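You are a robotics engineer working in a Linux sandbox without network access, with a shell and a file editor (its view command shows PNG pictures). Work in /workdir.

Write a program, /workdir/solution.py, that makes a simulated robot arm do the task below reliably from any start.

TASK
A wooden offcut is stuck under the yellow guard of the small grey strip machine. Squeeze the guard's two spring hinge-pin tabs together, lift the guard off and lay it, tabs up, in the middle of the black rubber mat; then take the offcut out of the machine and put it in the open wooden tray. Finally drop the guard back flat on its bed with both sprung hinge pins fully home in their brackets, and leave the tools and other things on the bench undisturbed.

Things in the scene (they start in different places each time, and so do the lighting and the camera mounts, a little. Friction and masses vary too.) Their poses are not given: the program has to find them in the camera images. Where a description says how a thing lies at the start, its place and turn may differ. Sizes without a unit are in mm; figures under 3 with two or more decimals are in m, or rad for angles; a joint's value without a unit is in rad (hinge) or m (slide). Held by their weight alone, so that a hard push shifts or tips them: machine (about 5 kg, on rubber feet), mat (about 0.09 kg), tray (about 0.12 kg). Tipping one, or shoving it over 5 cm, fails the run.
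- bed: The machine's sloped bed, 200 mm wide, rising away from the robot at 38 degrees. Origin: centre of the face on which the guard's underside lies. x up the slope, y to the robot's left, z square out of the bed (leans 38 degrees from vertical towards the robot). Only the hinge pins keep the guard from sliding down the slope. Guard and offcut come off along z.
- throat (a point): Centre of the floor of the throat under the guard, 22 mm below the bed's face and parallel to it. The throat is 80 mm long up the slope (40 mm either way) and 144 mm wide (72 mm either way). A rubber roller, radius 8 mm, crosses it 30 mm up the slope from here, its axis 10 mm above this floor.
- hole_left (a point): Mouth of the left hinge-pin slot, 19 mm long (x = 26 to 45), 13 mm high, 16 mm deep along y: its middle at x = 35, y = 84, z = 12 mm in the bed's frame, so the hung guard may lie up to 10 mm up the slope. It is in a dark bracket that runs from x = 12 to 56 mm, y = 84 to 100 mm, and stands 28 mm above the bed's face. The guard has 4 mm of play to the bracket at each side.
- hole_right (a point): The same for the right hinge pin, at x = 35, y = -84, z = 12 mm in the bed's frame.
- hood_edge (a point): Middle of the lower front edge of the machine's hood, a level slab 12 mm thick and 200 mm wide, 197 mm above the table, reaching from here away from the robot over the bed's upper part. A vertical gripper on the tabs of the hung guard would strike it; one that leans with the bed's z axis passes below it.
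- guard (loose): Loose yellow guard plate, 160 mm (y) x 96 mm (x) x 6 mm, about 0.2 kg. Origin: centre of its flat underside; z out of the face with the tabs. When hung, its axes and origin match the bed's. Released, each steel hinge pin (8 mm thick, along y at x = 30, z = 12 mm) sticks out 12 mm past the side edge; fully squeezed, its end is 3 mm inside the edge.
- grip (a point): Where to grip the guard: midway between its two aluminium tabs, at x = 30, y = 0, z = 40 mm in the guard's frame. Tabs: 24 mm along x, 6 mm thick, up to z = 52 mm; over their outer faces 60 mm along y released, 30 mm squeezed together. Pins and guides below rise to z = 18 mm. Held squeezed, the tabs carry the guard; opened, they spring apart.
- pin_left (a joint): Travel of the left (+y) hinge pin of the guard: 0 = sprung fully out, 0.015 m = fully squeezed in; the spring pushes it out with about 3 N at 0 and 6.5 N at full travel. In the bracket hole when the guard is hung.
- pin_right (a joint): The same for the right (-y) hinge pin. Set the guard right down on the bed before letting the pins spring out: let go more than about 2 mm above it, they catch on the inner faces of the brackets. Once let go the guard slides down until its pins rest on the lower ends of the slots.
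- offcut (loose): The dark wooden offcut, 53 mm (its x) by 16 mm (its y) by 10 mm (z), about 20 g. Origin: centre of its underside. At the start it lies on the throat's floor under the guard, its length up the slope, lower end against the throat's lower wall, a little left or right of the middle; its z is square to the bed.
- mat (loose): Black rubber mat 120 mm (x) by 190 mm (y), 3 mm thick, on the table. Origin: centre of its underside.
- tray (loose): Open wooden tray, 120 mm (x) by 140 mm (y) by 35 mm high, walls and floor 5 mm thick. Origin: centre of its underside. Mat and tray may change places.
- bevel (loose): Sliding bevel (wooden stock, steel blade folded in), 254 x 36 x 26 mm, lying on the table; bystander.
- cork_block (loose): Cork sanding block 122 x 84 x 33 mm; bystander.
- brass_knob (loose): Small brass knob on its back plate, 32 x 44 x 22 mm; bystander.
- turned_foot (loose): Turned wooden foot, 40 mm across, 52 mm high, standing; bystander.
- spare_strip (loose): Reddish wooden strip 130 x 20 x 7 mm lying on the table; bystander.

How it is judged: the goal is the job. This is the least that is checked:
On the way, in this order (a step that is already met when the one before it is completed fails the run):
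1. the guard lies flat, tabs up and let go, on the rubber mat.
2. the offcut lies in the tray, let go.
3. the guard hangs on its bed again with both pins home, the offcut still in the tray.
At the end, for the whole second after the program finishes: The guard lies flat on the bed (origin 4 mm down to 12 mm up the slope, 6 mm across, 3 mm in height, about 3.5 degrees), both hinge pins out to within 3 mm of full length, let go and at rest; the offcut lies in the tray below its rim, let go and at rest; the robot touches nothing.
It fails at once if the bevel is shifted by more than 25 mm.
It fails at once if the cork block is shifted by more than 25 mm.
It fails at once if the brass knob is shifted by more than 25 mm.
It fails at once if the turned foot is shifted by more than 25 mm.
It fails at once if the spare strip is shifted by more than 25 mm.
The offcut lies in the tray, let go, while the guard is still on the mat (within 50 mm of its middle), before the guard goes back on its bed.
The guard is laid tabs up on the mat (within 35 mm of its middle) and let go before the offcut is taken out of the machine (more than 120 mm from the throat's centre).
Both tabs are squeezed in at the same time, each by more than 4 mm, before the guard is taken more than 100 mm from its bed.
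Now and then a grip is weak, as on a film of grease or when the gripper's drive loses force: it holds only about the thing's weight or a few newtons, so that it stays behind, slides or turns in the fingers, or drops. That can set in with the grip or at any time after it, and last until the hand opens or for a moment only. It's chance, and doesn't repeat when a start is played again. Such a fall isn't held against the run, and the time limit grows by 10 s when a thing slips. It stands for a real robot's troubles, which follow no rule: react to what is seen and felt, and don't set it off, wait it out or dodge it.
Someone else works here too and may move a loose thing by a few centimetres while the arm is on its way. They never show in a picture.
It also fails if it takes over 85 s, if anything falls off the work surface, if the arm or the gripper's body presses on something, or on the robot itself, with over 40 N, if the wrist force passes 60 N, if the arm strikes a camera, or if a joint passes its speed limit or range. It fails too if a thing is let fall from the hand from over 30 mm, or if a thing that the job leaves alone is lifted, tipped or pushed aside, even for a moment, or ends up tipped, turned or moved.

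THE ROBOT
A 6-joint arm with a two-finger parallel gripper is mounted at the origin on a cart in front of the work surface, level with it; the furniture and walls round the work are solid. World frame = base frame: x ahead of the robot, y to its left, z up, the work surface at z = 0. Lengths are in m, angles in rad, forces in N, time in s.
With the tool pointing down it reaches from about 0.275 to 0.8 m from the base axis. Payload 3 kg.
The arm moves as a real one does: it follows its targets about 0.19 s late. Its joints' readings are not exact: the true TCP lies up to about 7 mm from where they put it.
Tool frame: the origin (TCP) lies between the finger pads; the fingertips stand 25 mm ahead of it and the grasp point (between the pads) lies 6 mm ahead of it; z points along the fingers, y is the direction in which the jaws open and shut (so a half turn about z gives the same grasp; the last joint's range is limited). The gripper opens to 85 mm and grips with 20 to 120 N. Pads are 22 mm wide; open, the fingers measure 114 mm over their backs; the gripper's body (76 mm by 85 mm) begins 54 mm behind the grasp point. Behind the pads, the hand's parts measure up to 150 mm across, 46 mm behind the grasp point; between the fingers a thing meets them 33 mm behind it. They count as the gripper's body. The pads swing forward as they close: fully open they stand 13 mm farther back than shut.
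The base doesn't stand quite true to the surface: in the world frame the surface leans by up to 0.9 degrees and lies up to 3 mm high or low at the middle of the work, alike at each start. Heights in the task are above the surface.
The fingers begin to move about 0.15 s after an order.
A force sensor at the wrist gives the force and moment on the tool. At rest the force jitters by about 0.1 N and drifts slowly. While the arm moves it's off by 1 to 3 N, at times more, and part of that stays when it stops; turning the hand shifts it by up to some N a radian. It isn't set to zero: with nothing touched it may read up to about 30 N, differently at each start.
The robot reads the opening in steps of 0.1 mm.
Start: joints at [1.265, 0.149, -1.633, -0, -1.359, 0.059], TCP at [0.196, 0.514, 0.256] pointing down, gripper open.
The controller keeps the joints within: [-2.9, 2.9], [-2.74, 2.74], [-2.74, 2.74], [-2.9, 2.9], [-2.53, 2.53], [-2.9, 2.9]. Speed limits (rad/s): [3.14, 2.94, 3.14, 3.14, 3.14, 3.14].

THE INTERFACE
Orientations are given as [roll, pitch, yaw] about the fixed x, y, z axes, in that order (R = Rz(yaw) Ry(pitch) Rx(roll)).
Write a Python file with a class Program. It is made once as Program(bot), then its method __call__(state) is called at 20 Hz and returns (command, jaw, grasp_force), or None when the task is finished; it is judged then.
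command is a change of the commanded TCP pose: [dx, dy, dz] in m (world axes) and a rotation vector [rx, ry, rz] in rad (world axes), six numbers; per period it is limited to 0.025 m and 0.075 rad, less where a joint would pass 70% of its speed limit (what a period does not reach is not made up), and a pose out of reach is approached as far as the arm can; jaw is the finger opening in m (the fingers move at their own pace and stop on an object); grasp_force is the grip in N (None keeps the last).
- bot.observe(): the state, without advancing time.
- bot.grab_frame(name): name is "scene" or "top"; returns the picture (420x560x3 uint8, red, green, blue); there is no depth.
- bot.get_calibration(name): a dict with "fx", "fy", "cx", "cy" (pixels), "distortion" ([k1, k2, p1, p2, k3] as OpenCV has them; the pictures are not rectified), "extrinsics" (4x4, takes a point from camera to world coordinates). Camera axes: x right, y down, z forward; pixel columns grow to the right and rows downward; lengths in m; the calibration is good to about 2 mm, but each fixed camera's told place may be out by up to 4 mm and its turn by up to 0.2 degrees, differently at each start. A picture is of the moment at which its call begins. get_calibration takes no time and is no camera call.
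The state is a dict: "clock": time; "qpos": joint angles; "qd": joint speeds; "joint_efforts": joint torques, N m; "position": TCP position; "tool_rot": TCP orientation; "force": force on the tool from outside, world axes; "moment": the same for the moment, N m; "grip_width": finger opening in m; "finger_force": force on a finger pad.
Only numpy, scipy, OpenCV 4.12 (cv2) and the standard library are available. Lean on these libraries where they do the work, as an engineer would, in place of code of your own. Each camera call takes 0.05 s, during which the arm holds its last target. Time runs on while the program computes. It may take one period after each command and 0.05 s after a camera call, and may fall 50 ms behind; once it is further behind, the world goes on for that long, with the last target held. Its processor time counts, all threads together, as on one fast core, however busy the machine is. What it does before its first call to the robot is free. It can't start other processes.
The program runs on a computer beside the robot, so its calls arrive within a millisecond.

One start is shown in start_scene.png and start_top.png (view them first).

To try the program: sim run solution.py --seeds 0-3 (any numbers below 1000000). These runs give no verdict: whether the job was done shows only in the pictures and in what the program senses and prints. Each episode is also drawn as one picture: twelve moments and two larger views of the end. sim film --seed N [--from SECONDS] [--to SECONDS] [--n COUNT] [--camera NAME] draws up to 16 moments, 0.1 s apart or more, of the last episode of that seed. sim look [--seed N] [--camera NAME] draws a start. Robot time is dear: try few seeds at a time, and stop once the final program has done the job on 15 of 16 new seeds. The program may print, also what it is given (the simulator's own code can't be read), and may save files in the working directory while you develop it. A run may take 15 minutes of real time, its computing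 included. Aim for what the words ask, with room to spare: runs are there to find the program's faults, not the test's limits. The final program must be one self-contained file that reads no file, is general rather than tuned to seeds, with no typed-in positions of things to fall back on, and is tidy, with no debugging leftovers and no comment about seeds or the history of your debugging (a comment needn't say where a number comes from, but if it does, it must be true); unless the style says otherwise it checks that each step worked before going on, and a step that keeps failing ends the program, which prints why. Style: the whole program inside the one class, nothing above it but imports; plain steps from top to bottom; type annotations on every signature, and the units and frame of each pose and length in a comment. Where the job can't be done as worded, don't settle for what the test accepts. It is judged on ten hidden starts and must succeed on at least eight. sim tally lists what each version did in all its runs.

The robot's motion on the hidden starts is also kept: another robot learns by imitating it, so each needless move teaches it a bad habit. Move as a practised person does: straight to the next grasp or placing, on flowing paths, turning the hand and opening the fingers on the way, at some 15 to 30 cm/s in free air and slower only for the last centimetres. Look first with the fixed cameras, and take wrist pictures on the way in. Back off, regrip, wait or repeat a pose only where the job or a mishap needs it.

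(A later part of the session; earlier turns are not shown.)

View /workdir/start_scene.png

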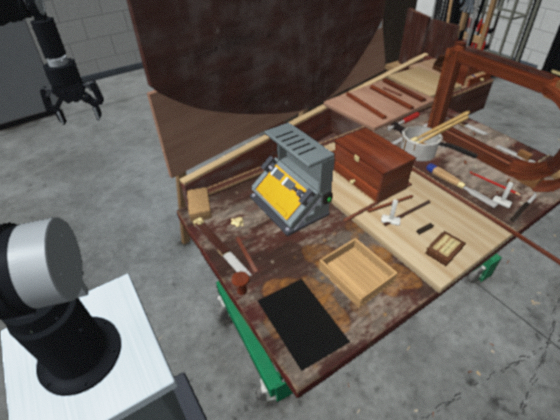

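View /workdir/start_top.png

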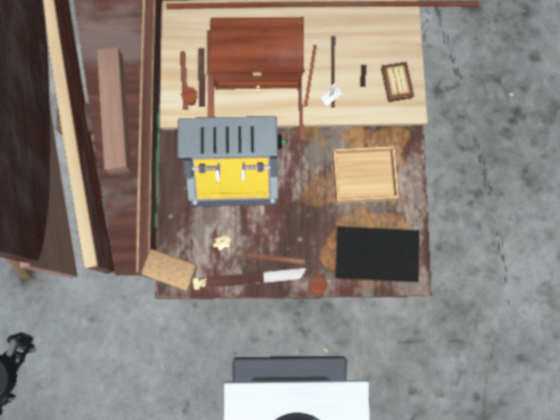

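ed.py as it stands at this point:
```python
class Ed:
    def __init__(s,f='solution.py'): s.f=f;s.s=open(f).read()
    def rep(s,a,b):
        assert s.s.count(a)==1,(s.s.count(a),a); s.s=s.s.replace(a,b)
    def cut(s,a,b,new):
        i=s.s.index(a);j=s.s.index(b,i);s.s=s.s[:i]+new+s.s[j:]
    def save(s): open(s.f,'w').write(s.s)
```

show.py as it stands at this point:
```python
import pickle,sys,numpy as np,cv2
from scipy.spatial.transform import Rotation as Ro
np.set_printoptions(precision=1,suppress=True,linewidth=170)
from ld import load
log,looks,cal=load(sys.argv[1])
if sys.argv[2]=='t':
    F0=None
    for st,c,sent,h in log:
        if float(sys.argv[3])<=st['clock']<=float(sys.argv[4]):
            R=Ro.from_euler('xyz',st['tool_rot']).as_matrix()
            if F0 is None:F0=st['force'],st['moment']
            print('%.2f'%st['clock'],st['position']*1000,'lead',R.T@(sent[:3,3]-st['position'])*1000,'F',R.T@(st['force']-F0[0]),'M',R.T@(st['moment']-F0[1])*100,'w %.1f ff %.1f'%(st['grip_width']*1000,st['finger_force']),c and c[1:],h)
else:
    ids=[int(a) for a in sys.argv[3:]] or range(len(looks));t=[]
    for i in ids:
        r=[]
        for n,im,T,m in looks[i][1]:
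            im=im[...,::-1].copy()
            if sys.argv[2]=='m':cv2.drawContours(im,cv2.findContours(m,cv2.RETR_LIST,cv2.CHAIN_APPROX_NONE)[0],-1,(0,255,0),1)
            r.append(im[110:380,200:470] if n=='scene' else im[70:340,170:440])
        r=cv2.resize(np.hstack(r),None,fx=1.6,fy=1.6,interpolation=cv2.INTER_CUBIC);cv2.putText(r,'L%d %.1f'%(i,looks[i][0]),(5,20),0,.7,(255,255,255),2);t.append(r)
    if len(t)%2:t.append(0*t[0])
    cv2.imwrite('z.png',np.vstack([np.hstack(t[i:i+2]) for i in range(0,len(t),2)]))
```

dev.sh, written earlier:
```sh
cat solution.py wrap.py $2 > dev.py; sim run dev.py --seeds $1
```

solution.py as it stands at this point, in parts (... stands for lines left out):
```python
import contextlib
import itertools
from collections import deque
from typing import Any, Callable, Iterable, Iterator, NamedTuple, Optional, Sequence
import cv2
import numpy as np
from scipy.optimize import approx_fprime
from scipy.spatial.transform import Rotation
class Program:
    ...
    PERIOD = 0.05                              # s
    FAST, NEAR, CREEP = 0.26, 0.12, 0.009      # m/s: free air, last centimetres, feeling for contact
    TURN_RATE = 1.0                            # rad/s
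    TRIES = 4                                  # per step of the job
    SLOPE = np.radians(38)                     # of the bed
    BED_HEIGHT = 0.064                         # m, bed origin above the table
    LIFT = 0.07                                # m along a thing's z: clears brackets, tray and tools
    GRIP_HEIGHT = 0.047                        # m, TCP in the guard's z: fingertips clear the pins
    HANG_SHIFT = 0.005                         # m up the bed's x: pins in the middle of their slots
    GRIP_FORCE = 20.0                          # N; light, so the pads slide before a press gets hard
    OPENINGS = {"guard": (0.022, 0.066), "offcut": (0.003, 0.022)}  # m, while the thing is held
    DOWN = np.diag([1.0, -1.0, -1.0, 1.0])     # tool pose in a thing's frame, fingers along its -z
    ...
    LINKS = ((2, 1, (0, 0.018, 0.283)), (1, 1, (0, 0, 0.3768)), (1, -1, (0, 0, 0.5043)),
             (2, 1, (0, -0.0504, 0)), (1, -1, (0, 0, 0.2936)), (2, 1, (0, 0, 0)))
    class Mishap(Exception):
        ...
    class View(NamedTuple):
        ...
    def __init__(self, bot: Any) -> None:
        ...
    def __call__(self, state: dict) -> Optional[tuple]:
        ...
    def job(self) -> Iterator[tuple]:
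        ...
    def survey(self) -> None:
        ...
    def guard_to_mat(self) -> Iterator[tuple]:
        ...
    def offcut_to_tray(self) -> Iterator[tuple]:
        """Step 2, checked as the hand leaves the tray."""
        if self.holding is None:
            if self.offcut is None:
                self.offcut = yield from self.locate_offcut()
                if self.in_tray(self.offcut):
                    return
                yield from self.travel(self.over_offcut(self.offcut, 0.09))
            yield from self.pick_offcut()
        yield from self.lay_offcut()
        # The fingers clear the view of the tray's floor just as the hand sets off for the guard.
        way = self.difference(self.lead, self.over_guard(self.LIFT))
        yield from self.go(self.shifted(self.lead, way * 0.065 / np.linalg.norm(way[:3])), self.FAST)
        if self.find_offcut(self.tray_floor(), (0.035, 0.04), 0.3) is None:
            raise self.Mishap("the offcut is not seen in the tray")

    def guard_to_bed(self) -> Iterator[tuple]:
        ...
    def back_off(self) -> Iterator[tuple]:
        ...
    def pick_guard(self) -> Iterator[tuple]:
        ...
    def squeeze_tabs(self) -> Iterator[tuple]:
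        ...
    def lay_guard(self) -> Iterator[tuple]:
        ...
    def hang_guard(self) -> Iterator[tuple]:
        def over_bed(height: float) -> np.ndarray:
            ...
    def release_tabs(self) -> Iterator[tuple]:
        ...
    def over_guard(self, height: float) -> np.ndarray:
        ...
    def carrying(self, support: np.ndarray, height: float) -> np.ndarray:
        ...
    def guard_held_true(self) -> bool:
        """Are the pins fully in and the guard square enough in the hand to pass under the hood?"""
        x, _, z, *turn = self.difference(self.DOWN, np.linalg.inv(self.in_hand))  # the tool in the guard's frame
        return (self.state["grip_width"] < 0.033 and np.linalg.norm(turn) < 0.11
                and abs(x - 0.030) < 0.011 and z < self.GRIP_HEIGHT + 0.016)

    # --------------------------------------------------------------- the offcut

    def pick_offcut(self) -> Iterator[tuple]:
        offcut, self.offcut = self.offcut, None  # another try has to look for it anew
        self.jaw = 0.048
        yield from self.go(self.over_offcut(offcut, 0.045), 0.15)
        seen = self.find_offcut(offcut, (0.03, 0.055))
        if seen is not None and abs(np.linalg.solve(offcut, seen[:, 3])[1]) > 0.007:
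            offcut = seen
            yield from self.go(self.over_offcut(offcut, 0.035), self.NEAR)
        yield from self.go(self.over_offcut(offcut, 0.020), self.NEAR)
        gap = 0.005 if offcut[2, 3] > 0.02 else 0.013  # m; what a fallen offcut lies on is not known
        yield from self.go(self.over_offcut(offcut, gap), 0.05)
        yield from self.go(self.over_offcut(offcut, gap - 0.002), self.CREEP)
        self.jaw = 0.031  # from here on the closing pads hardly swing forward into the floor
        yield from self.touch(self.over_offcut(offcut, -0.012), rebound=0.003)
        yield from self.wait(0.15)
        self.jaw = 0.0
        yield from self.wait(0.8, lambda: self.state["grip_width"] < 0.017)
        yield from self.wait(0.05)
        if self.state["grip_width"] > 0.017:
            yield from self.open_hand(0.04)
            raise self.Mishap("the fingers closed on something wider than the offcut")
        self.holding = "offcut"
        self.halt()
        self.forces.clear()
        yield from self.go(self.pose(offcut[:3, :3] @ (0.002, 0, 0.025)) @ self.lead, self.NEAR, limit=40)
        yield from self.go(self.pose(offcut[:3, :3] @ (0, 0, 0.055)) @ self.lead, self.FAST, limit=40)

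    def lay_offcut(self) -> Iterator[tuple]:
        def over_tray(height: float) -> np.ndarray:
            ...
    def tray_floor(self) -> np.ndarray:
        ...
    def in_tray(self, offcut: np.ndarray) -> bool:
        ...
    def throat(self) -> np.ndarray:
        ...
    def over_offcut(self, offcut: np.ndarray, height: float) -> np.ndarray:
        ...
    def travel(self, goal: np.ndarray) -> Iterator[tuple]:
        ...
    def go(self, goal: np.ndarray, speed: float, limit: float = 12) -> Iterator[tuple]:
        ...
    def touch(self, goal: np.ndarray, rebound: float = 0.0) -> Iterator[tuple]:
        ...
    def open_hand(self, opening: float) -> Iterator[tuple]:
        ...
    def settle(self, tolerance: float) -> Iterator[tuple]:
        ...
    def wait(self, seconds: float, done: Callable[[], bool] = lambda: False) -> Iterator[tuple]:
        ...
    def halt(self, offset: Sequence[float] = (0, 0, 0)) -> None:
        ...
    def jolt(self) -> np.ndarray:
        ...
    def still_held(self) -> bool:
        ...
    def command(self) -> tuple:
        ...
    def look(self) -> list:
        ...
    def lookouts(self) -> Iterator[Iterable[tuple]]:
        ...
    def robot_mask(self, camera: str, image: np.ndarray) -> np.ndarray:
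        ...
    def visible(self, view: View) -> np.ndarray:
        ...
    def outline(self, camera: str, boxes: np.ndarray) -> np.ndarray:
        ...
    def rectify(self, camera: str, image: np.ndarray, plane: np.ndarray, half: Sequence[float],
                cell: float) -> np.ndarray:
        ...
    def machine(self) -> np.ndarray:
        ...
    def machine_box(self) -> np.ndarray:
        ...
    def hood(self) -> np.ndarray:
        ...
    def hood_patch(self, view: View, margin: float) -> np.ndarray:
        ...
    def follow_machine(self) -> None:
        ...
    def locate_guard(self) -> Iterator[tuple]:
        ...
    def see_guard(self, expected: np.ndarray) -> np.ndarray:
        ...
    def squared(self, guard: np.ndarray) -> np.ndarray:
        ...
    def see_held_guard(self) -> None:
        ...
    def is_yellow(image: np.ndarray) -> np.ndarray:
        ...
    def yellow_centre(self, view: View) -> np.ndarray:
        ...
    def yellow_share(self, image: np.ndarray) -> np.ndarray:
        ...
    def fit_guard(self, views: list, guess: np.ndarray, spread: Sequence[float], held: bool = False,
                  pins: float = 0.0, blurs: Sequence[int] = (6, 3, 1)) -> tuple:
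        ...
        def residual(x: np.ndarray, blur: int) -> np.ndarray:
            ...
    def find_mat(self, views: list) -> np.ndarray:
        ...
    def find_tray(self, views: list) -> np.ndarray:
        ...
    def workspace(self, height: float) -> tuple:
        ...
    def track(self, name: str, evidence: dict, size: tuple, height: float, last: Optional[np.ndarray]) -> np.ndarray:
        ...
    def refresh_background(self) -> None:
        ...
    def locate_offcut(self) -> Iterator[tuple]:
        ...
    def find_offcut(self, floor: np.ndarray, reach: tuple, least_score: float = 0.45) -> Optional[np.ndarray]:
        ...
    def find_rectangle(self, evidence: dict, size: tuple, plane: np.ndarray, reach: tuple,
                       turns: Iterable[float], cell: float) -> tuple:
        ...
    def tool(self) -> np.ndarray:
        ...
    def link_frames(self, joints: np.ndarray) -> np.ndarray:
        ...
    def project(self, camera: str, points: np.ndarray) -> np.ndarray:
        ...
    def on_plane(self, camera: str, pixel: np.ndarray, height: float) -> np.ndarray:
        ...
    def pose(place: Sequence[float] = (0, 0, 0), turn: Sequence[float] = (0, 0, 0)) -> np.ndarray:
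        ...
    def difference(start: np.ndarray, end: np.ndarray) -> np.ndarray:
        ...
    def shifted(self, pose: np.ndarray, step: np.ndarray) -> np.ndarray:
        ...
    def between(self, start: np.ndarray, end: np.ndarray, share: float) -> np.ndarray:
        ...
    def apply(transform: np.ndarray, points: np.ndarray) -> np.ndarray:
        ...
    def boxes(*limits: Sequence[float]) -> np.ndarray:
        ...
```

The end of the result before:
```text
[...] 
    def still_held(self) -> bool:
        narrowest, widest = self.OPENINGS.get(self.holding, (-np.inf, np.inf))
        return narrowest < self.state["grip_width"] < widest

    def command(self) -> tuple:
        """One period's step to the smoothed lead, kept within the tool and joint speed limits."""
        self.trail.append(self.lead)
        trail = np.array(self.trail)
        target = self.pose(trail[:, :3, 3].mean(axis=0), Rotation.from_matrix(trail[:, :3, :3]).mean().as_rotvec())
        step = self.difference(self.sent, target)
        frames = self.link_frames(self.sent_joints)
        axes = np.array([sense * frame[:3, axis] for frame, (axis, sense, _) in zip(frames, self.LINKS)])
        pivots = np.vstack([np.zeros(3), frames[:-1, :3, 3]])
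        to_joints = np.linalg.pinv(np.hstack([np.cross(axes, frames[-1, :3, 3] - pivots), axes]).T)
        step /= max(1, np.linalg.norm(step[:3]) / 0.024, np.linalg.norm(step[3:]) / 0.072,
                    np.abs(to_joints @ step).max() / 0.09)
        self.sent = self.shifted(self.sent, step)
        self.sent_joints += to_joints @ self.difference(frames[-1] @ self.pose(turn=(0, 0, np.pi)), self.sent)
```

```bash
cd /workdir; python3 - <<'E'
from ed import Ed
e=Ed()
e.rep('''            if self.offcut is None:
                self.offcut = yield from self.locate_offcut()
                if self.in_tray(self.offcut):
                    return
                yield from self.travel(self.over_offcut(self.offcut, 0.09))
            yield from self.pick_offcut()
''','''            offcut, self.offcut = self.offcut, None  # another try has to look for it anew
            if offcut is None:
                offcut = yield from self.locate_offcut()
                if self.in_tray(offcut):
                    return
                yield from self.travel(self.over_offcut(offcut, 0.09))
            yield from self.pick_offcut(offcut)
''')
e.rep('''    def pick_offcut(self) -> Iterator[tuple]:
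        offcut, self.offcut = self.offcut, None  # another try has to look for it anew
''','''    def pick_offcut(self, offcut: np.ndarray) -> Iterator[tuple]:
        """From above the offcut's pose: feel for the floor beside it, grip it and lift it along its z."""
''')
e.save()
E
sim run solution.py --seeds 100-115 | grep -v "printed:" | cut -c1-230
```

```text
seed 100: ran (26.3 s)
  peaks (forces smoothed over 0.04 s; joint_speed as a share of its limit): {'wrist_N': 29.47, 'joint_speed': 0.38}
    guard_to_mat, try 1: the hand met something on its way.
    Done: the offcut is in the tray and the guard hangs with both pins home.
seed 101: ran (23.92 s, 0.07 s of it while the program computed)
  peaks (forces smoothed over 0.04 s; joint_speed as a share of its limit): {'wrist_N': 36.22, 'joint_speed': 0.32}
    Done: the offcut is in the tray and the guard hangs with both pins home.
seed 102: ran (26.6 s)
  peaks (forces smoothed over 0.04 s; joint_speed as a share of its limit): {'wrist_N': 36.99, 'joint_speed': 0.54}; upsets: ['mat was moved 26 mm at 5.3 s']
    Done: the offcut is in the tray and the guard hangs with both pins home.
seed 103: ran (25.15 s)
  peaks (forces smoothed over 0.04 s; joint_speed as a share of its limit): {'wrist_N': 38.45, 'joint_speed': 0.36}; upsets: ['mat was moved 18 mm at 4.8 s']
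    Done: the offcut is in the tray and the guard hangs with both pins home.
seed 104: ran (24.7 s)
  peaks (forces smoothed over 0.04 s; joint_speed as a share of its limit): {'wrist_N': 36.71, 'joint_speed': 0.41}
    Done: the offcut is in the tray and the guard hangs with both pins home.
seed 105: ran (24.8 s)
  peaks (forces smoothed over 0.04 s; joint_speed as a share of its limit): {'wrist_N': 32.37, 'joint_speed': 0.42}; upsets: ['mat was moved 29 mm at 5.1 s']
    Done: the offcut is in the tray and the guard hangs with both pins home.
seed 106: ran (24.45 s)
  peaks (forces smoothed over 0.04 s; joint_speed as a share of its limit): {'wrist_N': 40.36, 'joint_speed': 0.5}
    Done: the offcut is in the tray and the guard hangs with both pins home.
seed 107: ran (26.52 s, 0.07 s of it while the program computed)
  peaks (forces smoothed over 0.04 s; joint_speed as a share of its limit): {'wrist_N': 34.09, 'joint_speed': 0.42}
    Done: the offcut is in the tray and the guard hangs with both pins home.
seed 108: ran (26.5 s)
  peaks (forces smoothed over 0.04 s; joint_speed as a share of its limit): {'wrist_N': 34.99, 'joint_speed': 0.48}; upsets: ['mat was moved 27 mm at 4.7 s']
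    Done: the offcut is in the tray and the guard hangs with both pins home.
seed 109: ran (25.85 s)
  peaks (forces smoothed over 0.04 s; joint_speed as a share of its limit): {'wrist_N': 35.24, 'joint_speed': 0.48}
    Done: the offcut is in the tray and the guard hangs with both pins home.
seed 110: ran (24.7 s)
  peaks (forces smoothed over 0.04 s; joint_speed as a share of its limit): {'wrist_N': 32.71, 'joint_speed': 0.52}
    Done: the offcut is in the tray and the guard hangs with both pins home.
seed 111: ran (25.1 s)
  peaks (forces smoothed over 0.04 s; joint_speed as a share of its limit): {'wrist_N': 35.75, 'joint_speed': 0.54}
    Done: the offcut is in the tray and the guard hangs with both pins home.
seed 112: ran (24.95 s)
  peaks (forces smoothed over 0.04 s; joint_speed as a share of its limit): {'wrist_N': 27.71, 'joint_speed': 0.56}
    Done: the offcut is in the tray and the guard hangs with both pins home.
seed 113: ran (25.41 s, 0.06 s of it while the program computed)
  peaks (forces smoothed over 0.04 s; joint_speed as a share of its limit): {'wrist_N': 28.7, 'joint_speed': 0.47}
    Done: the offcut is in the tray and the guard hangs with both pins home.
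seed 114: ran (26.35 s)
  peaks (forces smoothed over 0.04 s; joint_speed as a share of its limit): {'wrist_N': 35.68, 'joint_speed': 0.51}
    Done: the offcut is in the tray and the guard hangs with both pins home.
seed 115: ran (25.25 s)
  peaks (forces smoothed over 0.04 s; joint_speed as a share of its limit): {'wrist_N': 31.53, 'joint_speed': 0.36}
    Done: the offcut is in the tray and the guard hangs with both pins home.
seed 100 drawn, picture: /workdir/pics/film_60_100.png
seed 101 drawn, picture: /workdir/pics/film_60_101.png
seed 102 drawn, picture: /workdir/pics/film_60_102.png
seed 103 drawn, picture: /workdir/pics/film_60_103.png
seed 104 drawn, picture: /workdir/pics/film_60_104.png
seed 105 drawn, picture: /workdir/pics/film_60_105.png
seed 106 drawn, picture: /workdir/pics/film_60_106.png
seed 107 drawn, picture: /workdir/pics/film_60_107.png
seed 108 drawn, picture: /workdir/pics/film_60_108.png
seed 109 drawn, picture: /workdir/pics/film_60_109.png
seed 110 drawn, picture: /workdir/pics/film_60_110.png
seed 111 drawn, picture: /workdir/pics/film_60_111.png
seed 112 drawn, picture: /workdir/pics/film_60_112.png
seed 113 drawn, picture: /workdir/pics/film_60_113.png
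seed 114 drawn, picture: /workdir/pics/film_60_114.png
seed 115 drawn, picture: /workdir/pics/film_60_115.png
16 run
```

View /workdir/pics/film_60_100.png

```bash
cd /workdir; python3 -c "
import cv2;print(cv2.imread('pics/film_60_100.png').shape)"; sh dev.sh 100-100 | grep -v "rect" | cut -c1-170 | head -30
```

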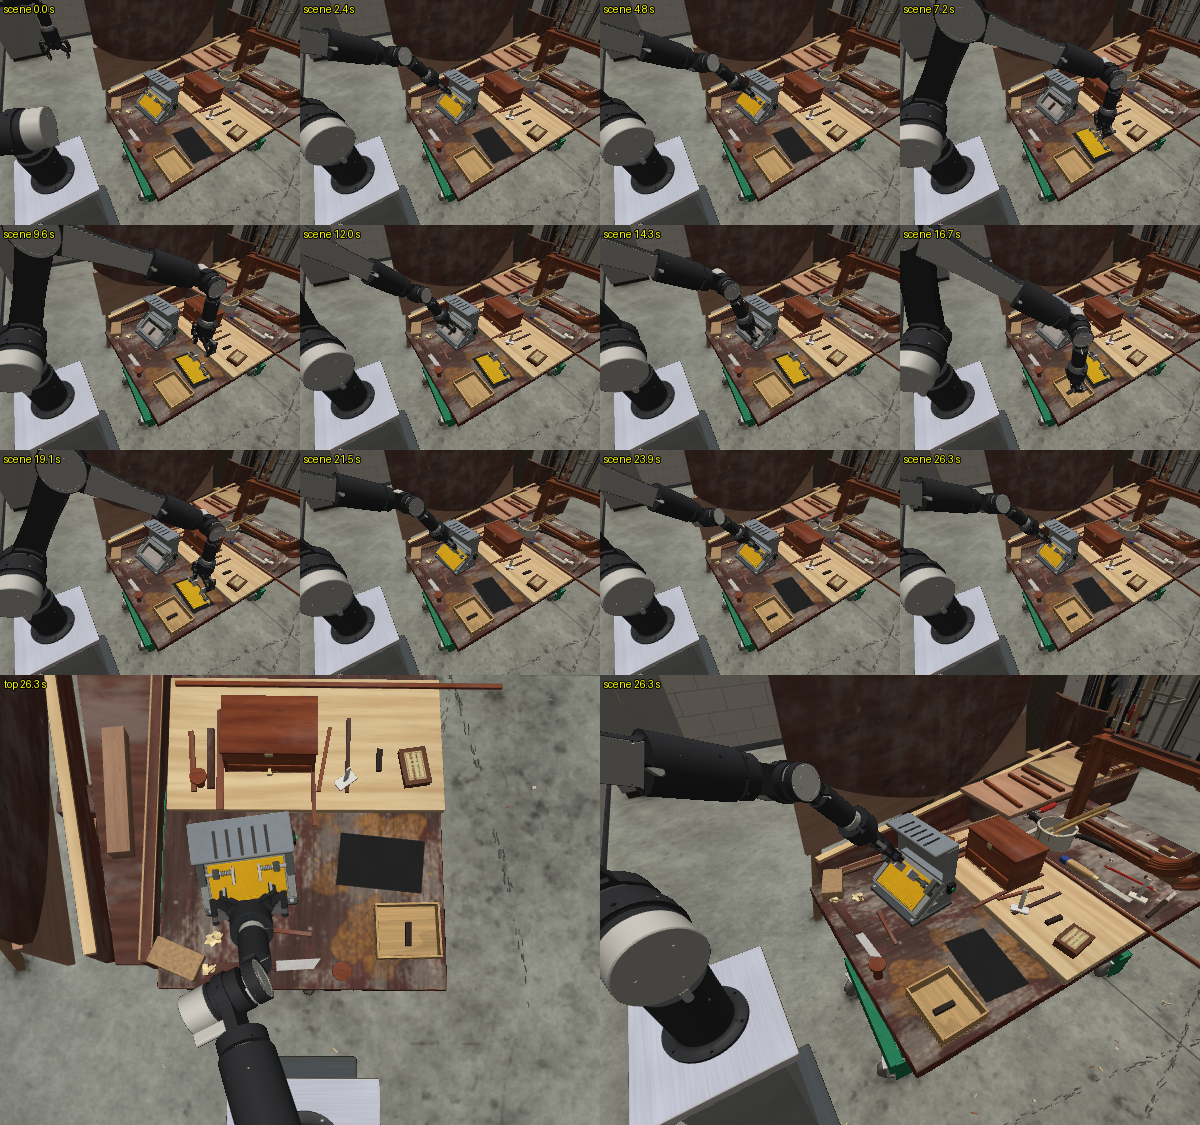

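```text
(1125, 1200, 3)
seed 100: ran (26.4 s)
  peaks (forces smoothed over 0.04 s; joint_speed as a share of its limit): {'wrist_N': 30.83, 'joint_speed': 0.38}
  printed:
    log 31
     2.40 L1 guard [559.9 119.5  64.   -0.1 -41.1   8.6] pins [ 0.5 -0.2] mis 0.021 | bed [ 0.3  0.5 -0.2 -0.  -3.1  0.1]
     3.70 L2 held [-31.2   3.5  49.9 180.    2.4   0. ] pins [15. 15.] mis 0.024 | bed [ 0.9 -3.   0.1  0.  -2.6  0.2]
    guard_to_mat, try 1: the hand met something on its way.
     6.05 L3 held [ -35.5    2.8   47.5 -180.     1.6   -0. ] pins [15. 15.] mis 0.005 | bed [  -7.3 -250.    47.4   -6.7   27.6  -11.9]
     6.40 L4 held [ -34.8    2.5   47.5 -180.     2.4    0. ] pins [15. 15.] mis 0.007 | bed [  22.1 -285.4   10.8   -9.2   32.8  -15.2]
     8.05 touch True [ 652.1 -171.3   48.7] short of goal 23.3
     8.10 L5 held [ -32.9    3.4   48.1 -180.     2.7    0. ] pins [15. 15.] mis 0.006 | bed [ -26.6 -296.3  -59.7  -10.    34.1  -16.4]
     9.25 offcut [560.5 121.3  37.   -0.  -38.    8.5] | floor [-2.2  2.3  0.  -0.   0.   0. ]
    10.75 L7 guard [ 618.7 -171.2    1.3    1.1   -0.4   -5. ] pins [-0.2 -0.2] mis 0.007 | bed [ -26.5 -295.6  -58.9   -9.2   36.4  -16.9]
    11.10 offcut None | floor None
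    12.65 touch True [551.2 123.6  59.5] short of goal 10.6
    16.55 touch False [ 461.2 -224.8   34.8] short of goal 0.9
    17.45 offcut [ 449.1 -230.9    5.     0.     0.     0. ] | floor [-11.9  -5.9   0.    0.    0.    0. ]
    17.45 L11 guard [ 619.9 -171.     0.7    1.5    1.6   -3.8] pins [0.4 0.4] mis 0.009 | bed [ -25.9 -295.6  -60.1   -8.2   38.6  -15.8]
    18.25 L12 guard [ 619.8 -171.5    0.7    1.1   -1.9   -5.2] pins [ 0.1 -0.4] mis 0.005 | bed [ -26.  -296.1  -60.    -9.1   34.9  -16.8]
    19.55 L13 held [ -30.8    3.4   49.2 -180.     2.     0. ] pins [15. 15.] mis 0.006 | bed [ -26.3 -296.1  -60.4  -10.2   34.6  -16.6]
    21.95 L14 held [-29.5   3.1  50.7 180.    1.3   0. ] pins [15. 15.] mis 0.016 | bed [11.6 -0.6 51.2 -0.  -1.7 -0.2]
    23.20 touch True [555.9 121.6 125.6] short of goal 7.9
    23.25 L15 held [-29.6   3.1  51.7 180.    2.5   0. ] pins [15. 15.] mis 0.026 | bed [ 5.9  0.1 -1.3 -0.  -2.6  0. ]
    24.80 L16 guard [559.9 119.2  64.1  -0.2 -40.3   8.6] pins [0.3 0.1] mis 0.020 | bed [ 0.2  0.3 -0.1 -0.2 -2.3  0.1]
    24.80 L16 guard [559.6 118.8  63.6  -0.6 -38.8   8.7] pins [0.3 0.2] mis 0.018 | bed [-0.3 -0.  -0.2 -0.4 -0.8  0.2]
    Done: the offcut is in the tray and the guard hangs with both pins home.
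    25.00 end
seed 100 drawn, picture: /workdir/pics/film_61_100.png
1 run
```

```bash
cd /workdir; python3 show.py 31 t 3.1 4.7 | cut -c1-130; python3 -c "
import cv2,numpy as np
t=[cv2.resize(cv2.imread(f'pics/film_60_{s}.png')[790:1010,135:465],None,fx=1.45,fy=1.45,interpolation=cv2.INTER_CUBIC) for s in range(100,116)]
cv2.imwrite('z.png',np.vstack([np.hstack(t[i:i+4]) for i in range(0,16,4)]))"
```

View /workdir/z.png

```text
3.10 [552.3 119.  122.1] lead [0.2 0.6 3.2] F [0. 0. 0.] M [0. 0. 0.] w 84.9 ff 0.0 (0.015, 20.0) None
3.15 [553.1 119.  121.3] lead [0.1 0.5 1.7] F [ 0.5 -0.3 -0.6] M [ 0.6 -0.1 -1. ] w 84.9 ff 0.0 (0.015, 20.0) None
3.20 [553.6 119.  120.8] lead [-0.   0.4  0.4] F [ 0.  -0.6 -0.5] M [ 0.8 -0.2  0. ] w 84.9 ff 0.0 (0.015, 20.0) None
3.25 [553.9 118.9 120.7] lead [-0.1  0.3 -0.7] F [ 0.1 -0.6 -0. ] M [0.6 0.2 0.3] w 84.9 ff 0.0 (0.015, 20.0) None
3.30 [554.  118.9 120.7] lead [-0.3  0.3 -1.6] F [-0.1 -0.5 -0.3] M [ 0.5  0.2 -0.6] w 79.4 ff 0.0 (0.015, 20.0) None
3.35 [554.1 118.9 120.8] lead [-0.3  0.3 -2.5] F [-0.2 -0.5 -0.3] M [ 0.7 -0.4 -0.7] w 72.7 ff 0.0 (0.015, 20.0) None
3.40 [554.1 118.9 120.7] lead [-0.3  0.3 -3.1] F [-0.6 -1.5 -2.9] M [43.4 -1.  -0. ] w 65.9 ff 1.3 (0.015, 20.0) None
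3.45 [554.  118.9 120.7] lead [-0.3  0.3 -3.5] F [-0.8 -0.8 -6.9] M [  1.9 -15.8  -2.6] w 58.6 ff 3.4 (0.015, 20.0) None
3.50 [554.1 118.9 120.8] lead [-0.4  0.3 -3.6] F [-0.2 -0.4 -8.2] M [-5.8 -5.1 -3.5] w 51.1 ff 4.2 (0.015, 20.0) None
3.55 [554.1 119.  121.3] lead [-0.7  0.3 -3.3] F [-2.9 -0.4 -8.8] M [ -5.  -58.1  -3.9] w 43.5 ff 5.0 (0.015, 20.0) None
3.60 [554.  118.9 121.9] lead [-1.   0.2 -2.7] F [ -3.4  -0.4 -11. ] M [ -4.7 -65.9  -4.5] w 35.6 ff 5.9 (0.015, 20.0) None
3.65 [553.9 118.7 122.6] lead [-1.3  0.1 -5.1] F [ -4.7  -0.6 -16.8] M [   5.6 -102.    -8.5] w 28.9 ff 20.5 (0.015, 20.0) guard
3.80 [553.9 118.7 123.5] lead [-1.8  0.1 -7.4] F [-1.4 -0.7  1.4] M [  1.6 -25.2  -0. ] w 28.8 ff 19.8 (0.015, 20.0) guard
3.85 [553.6 118.4 123.9] lead [ -1.8  -0.2 -10.9] F [-1.8 -0.5  1.7] M [  0.2 -28.9  -0.5] w 28.8 ff 19.8 (0.015, 20.0) guard
3.90 [553.3 118.  125.2] lead [ -2.4  -0.5 -14.7] F [-2.1 -1.   1.3] M [  1.3 -30.2  -0.1] w 28.8 ff 19.8 (0.015, 20.0) guard
3.95 [552.8 117.6 127.3] lead [ -3.1  -0.8 -19.5] F [-1.2 -3.   2.4] M [ 47.7 -27.4  -1.1] w 28.8 ff 19.8 (0.015, 20.0) guard
4.00 [551.3 116.9 129.7] lead [ -3.3  -1.2 -24.6] F [-1.3 -8.3  2.9] M [178.5 -23.1  -1.5] w 28.8 ff 20.0 (0.015, 20.0) guard
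4.05 [549.  116.3 132.6] lead [ -3.2  -1.5 -29.8] F [ -0.6 -11.3   4.2] M [246.3 -23.3   1.3] w 28.8 ff 20.2 (0.015, 20.0) guard
4.10 [546.1 115.8 136.2] lead [ -3.4   0.6 -32.9] F [ -1.1 -11.3   4.4] M [249.5 -27.9  -2.2] w 28.8 ff 20.5 (0.015, 20.0) guard
4.15 [542.5 115.2 140.7] lead [ -3.9   5.  -34. ] F [ -0.7 -12.1   4.1] M [260.8 -28.   -3.4] w 28.8 ff 20.6 (0.015, 20.0) guard
4.20 [538.3 114.4 146.2] lead [-0.5  0.5 -3.8] F [ -1.1 -13.3   3.8] M [273.4 -22.6   0.2] w 28.8 ff 20.8 (0.015, 20.0) None
4.25 [533.6 112.3 151.8] lead [ 0.4 -1.4  5.8] F [-1.5 -1.7  1.6] M [  2.7 -19.2   1.6] w 28.8 ff 20.1 (0.015, 20.0) None
4.30 [530.2 110.7 156.7] lead [ 0.2 -2.6 11.2] F [-1.7  0.7 -1.8] M [-15.4 -33.2  -1.7] w 28.8 ff 20.2 (0.015, 20.0) None
4.35 [530.4 110.9 158.3] lead [-0.9 -2.3 11.4] F [-1.2 -0.5  0.3] M [ -3.  -29.9  -0.6] w 28.8 ff 20.2 (0.015, 20.0) None
4.40 [531.5 111.6 156.3] lead [-0.7 -1.8  8.3] F [-2.  -0.2  1.1] M [ -0.4 -34.8  -0.2] w 28.8 ff 20.1 (0.015, 20.0) None
4.45 [532.7 112.1 153.1] lead [ 0.3 -1.4  4.1] F [-1.2 -0.7  2. ] M [ -1.  -29.7   0.1] w 28.8 ff 20.1 (0.015, 20.0) None
4.50 [533.2 112.3 149.8] lead [ 2.  -1.3  1.4] F [-1.2 -0.8  2.9] M [  0.1 -30.4  -0.3] w 28.8 ff 20.1 (0.015, 20.0) None
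4.55 [533.  112.2 147.7] lead [ 3.4 -1.4 -0.2] F [-2.  -0.1  2.3] M [  0.6 -30.7  -0.3] w 28.8 ff 20.1 (0.015, 20.0) None
4.60 [533.  112.2 147.1] lead [ 3.4  0.6 -1. ] F [-1.9 -0.3  1.9] M [ -0.1 -29.3  -0.3] w 28.8 ff 20.1 (0.015, 20.0) guard
4.65 [533.1 112.3 147.2] lead [ 2.4  4.8 -1.5] F [-2.2 -0.1  1.9] M [ -0.4 -31.5  -0.7] w 28.8 ff 20.1 (0.015, 20.0) guard
4.70 [533.6 112.4 147.8] lead [ 0.5 11.  -2.2] F [-2.1 -0.2  1.8] M [ -0.8 -30.5  -0.4] w 28.8 ff 20.1 (0.015, 20.0) guard
```

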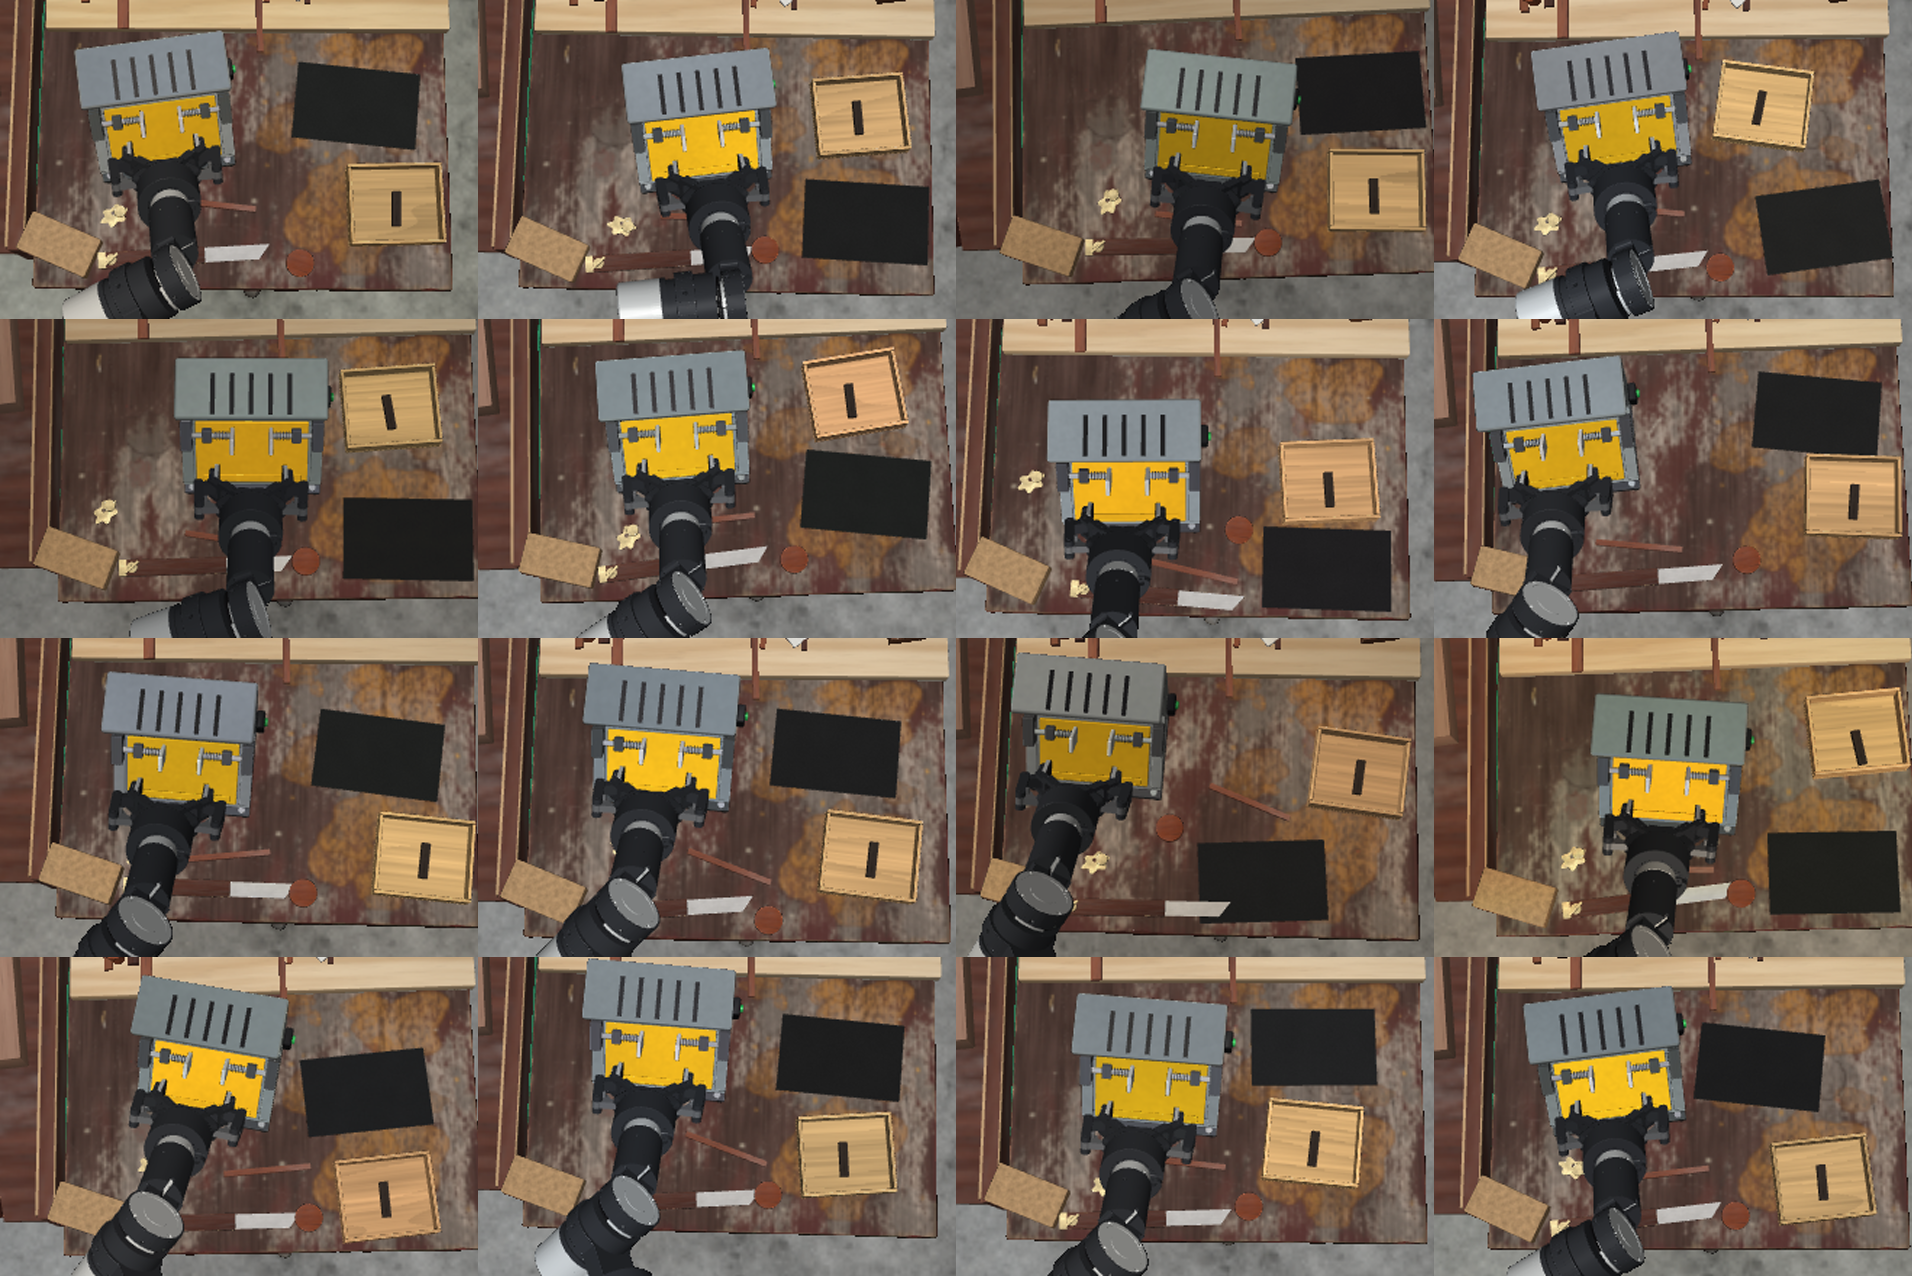

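```bash
cd /workdir; sim film --seed 110 --from 0 --to 24 --n 9 --camera top; sim film --seed 110 --from 5.5 --to 9 --n 6 --camera scene; ls -t pics | head -3
```

```text
picture: /workdir/pics/part_2_110.png
picture: /workdir/pics/part_3_110.png
part_3_110.png
part_2_110.png
film_61_100.png
```

View /workdir/pics/part_2_110.png

View /workdir/pics/part_3_110.png

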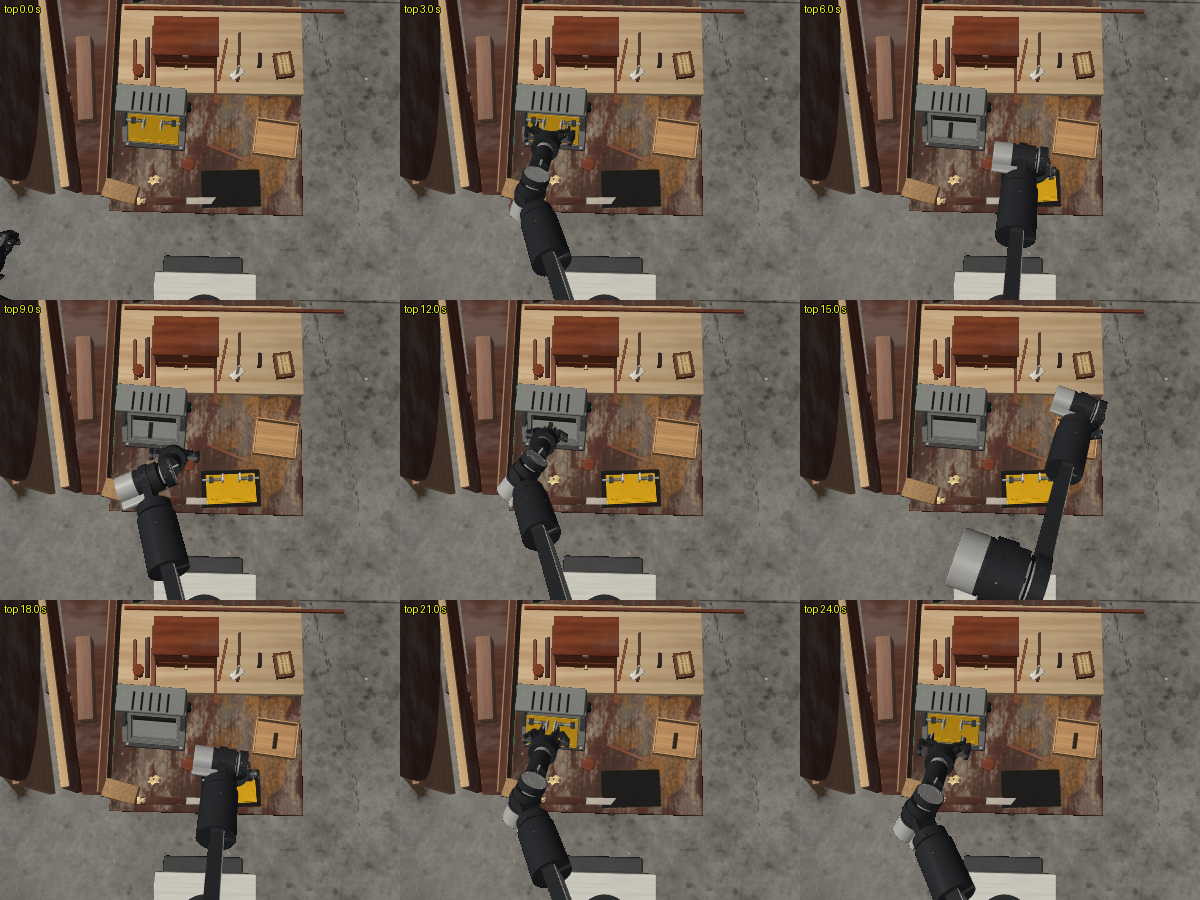

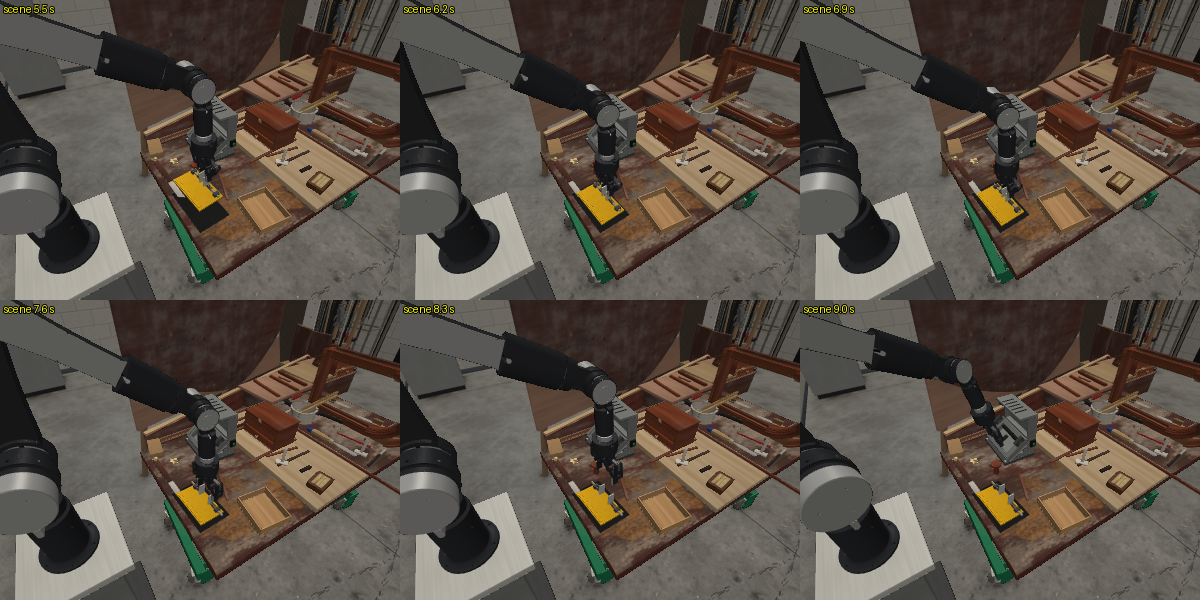

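```bash
cd /workdir; python3 - <<'E'
import cv2,numpy as np
im=cv2.imread('pics/part_2_110.png')
T=[im[300*r:300*r+300,400*c:400*c+400][150:225,95:275] for r,c in((0,0),(1,1),(2,2))]
T.append(np.clip(4*cv2.absdiff(T[0],T[2]).astype(int),0,255).astype(np.uint8))
T=[cv2.resize(t,None,fx=5,fy=5,interpolation=cv2.INTER_CUBIC) for t in T]
cv2.imwrite('z.png',np.vstack([np.hstack(T[:2]),np.hstack(T[2:])]))
E
grep -n "side_error = float" -A3 solution.py
```

View /workdir/z.png

```text
205:        self.side_error = float(np.clip(self.in_hand[1, 3], -0.01, 0.01))
206-        yield from self.go(self.lead @ self.pose((0, 0, -0.03)), self.NEAR, limit=20)
207-        yield from self.go(self.lead @ self.pose((0, 0, 0.035 - self.LIFT)), self.FAST)
208-
```

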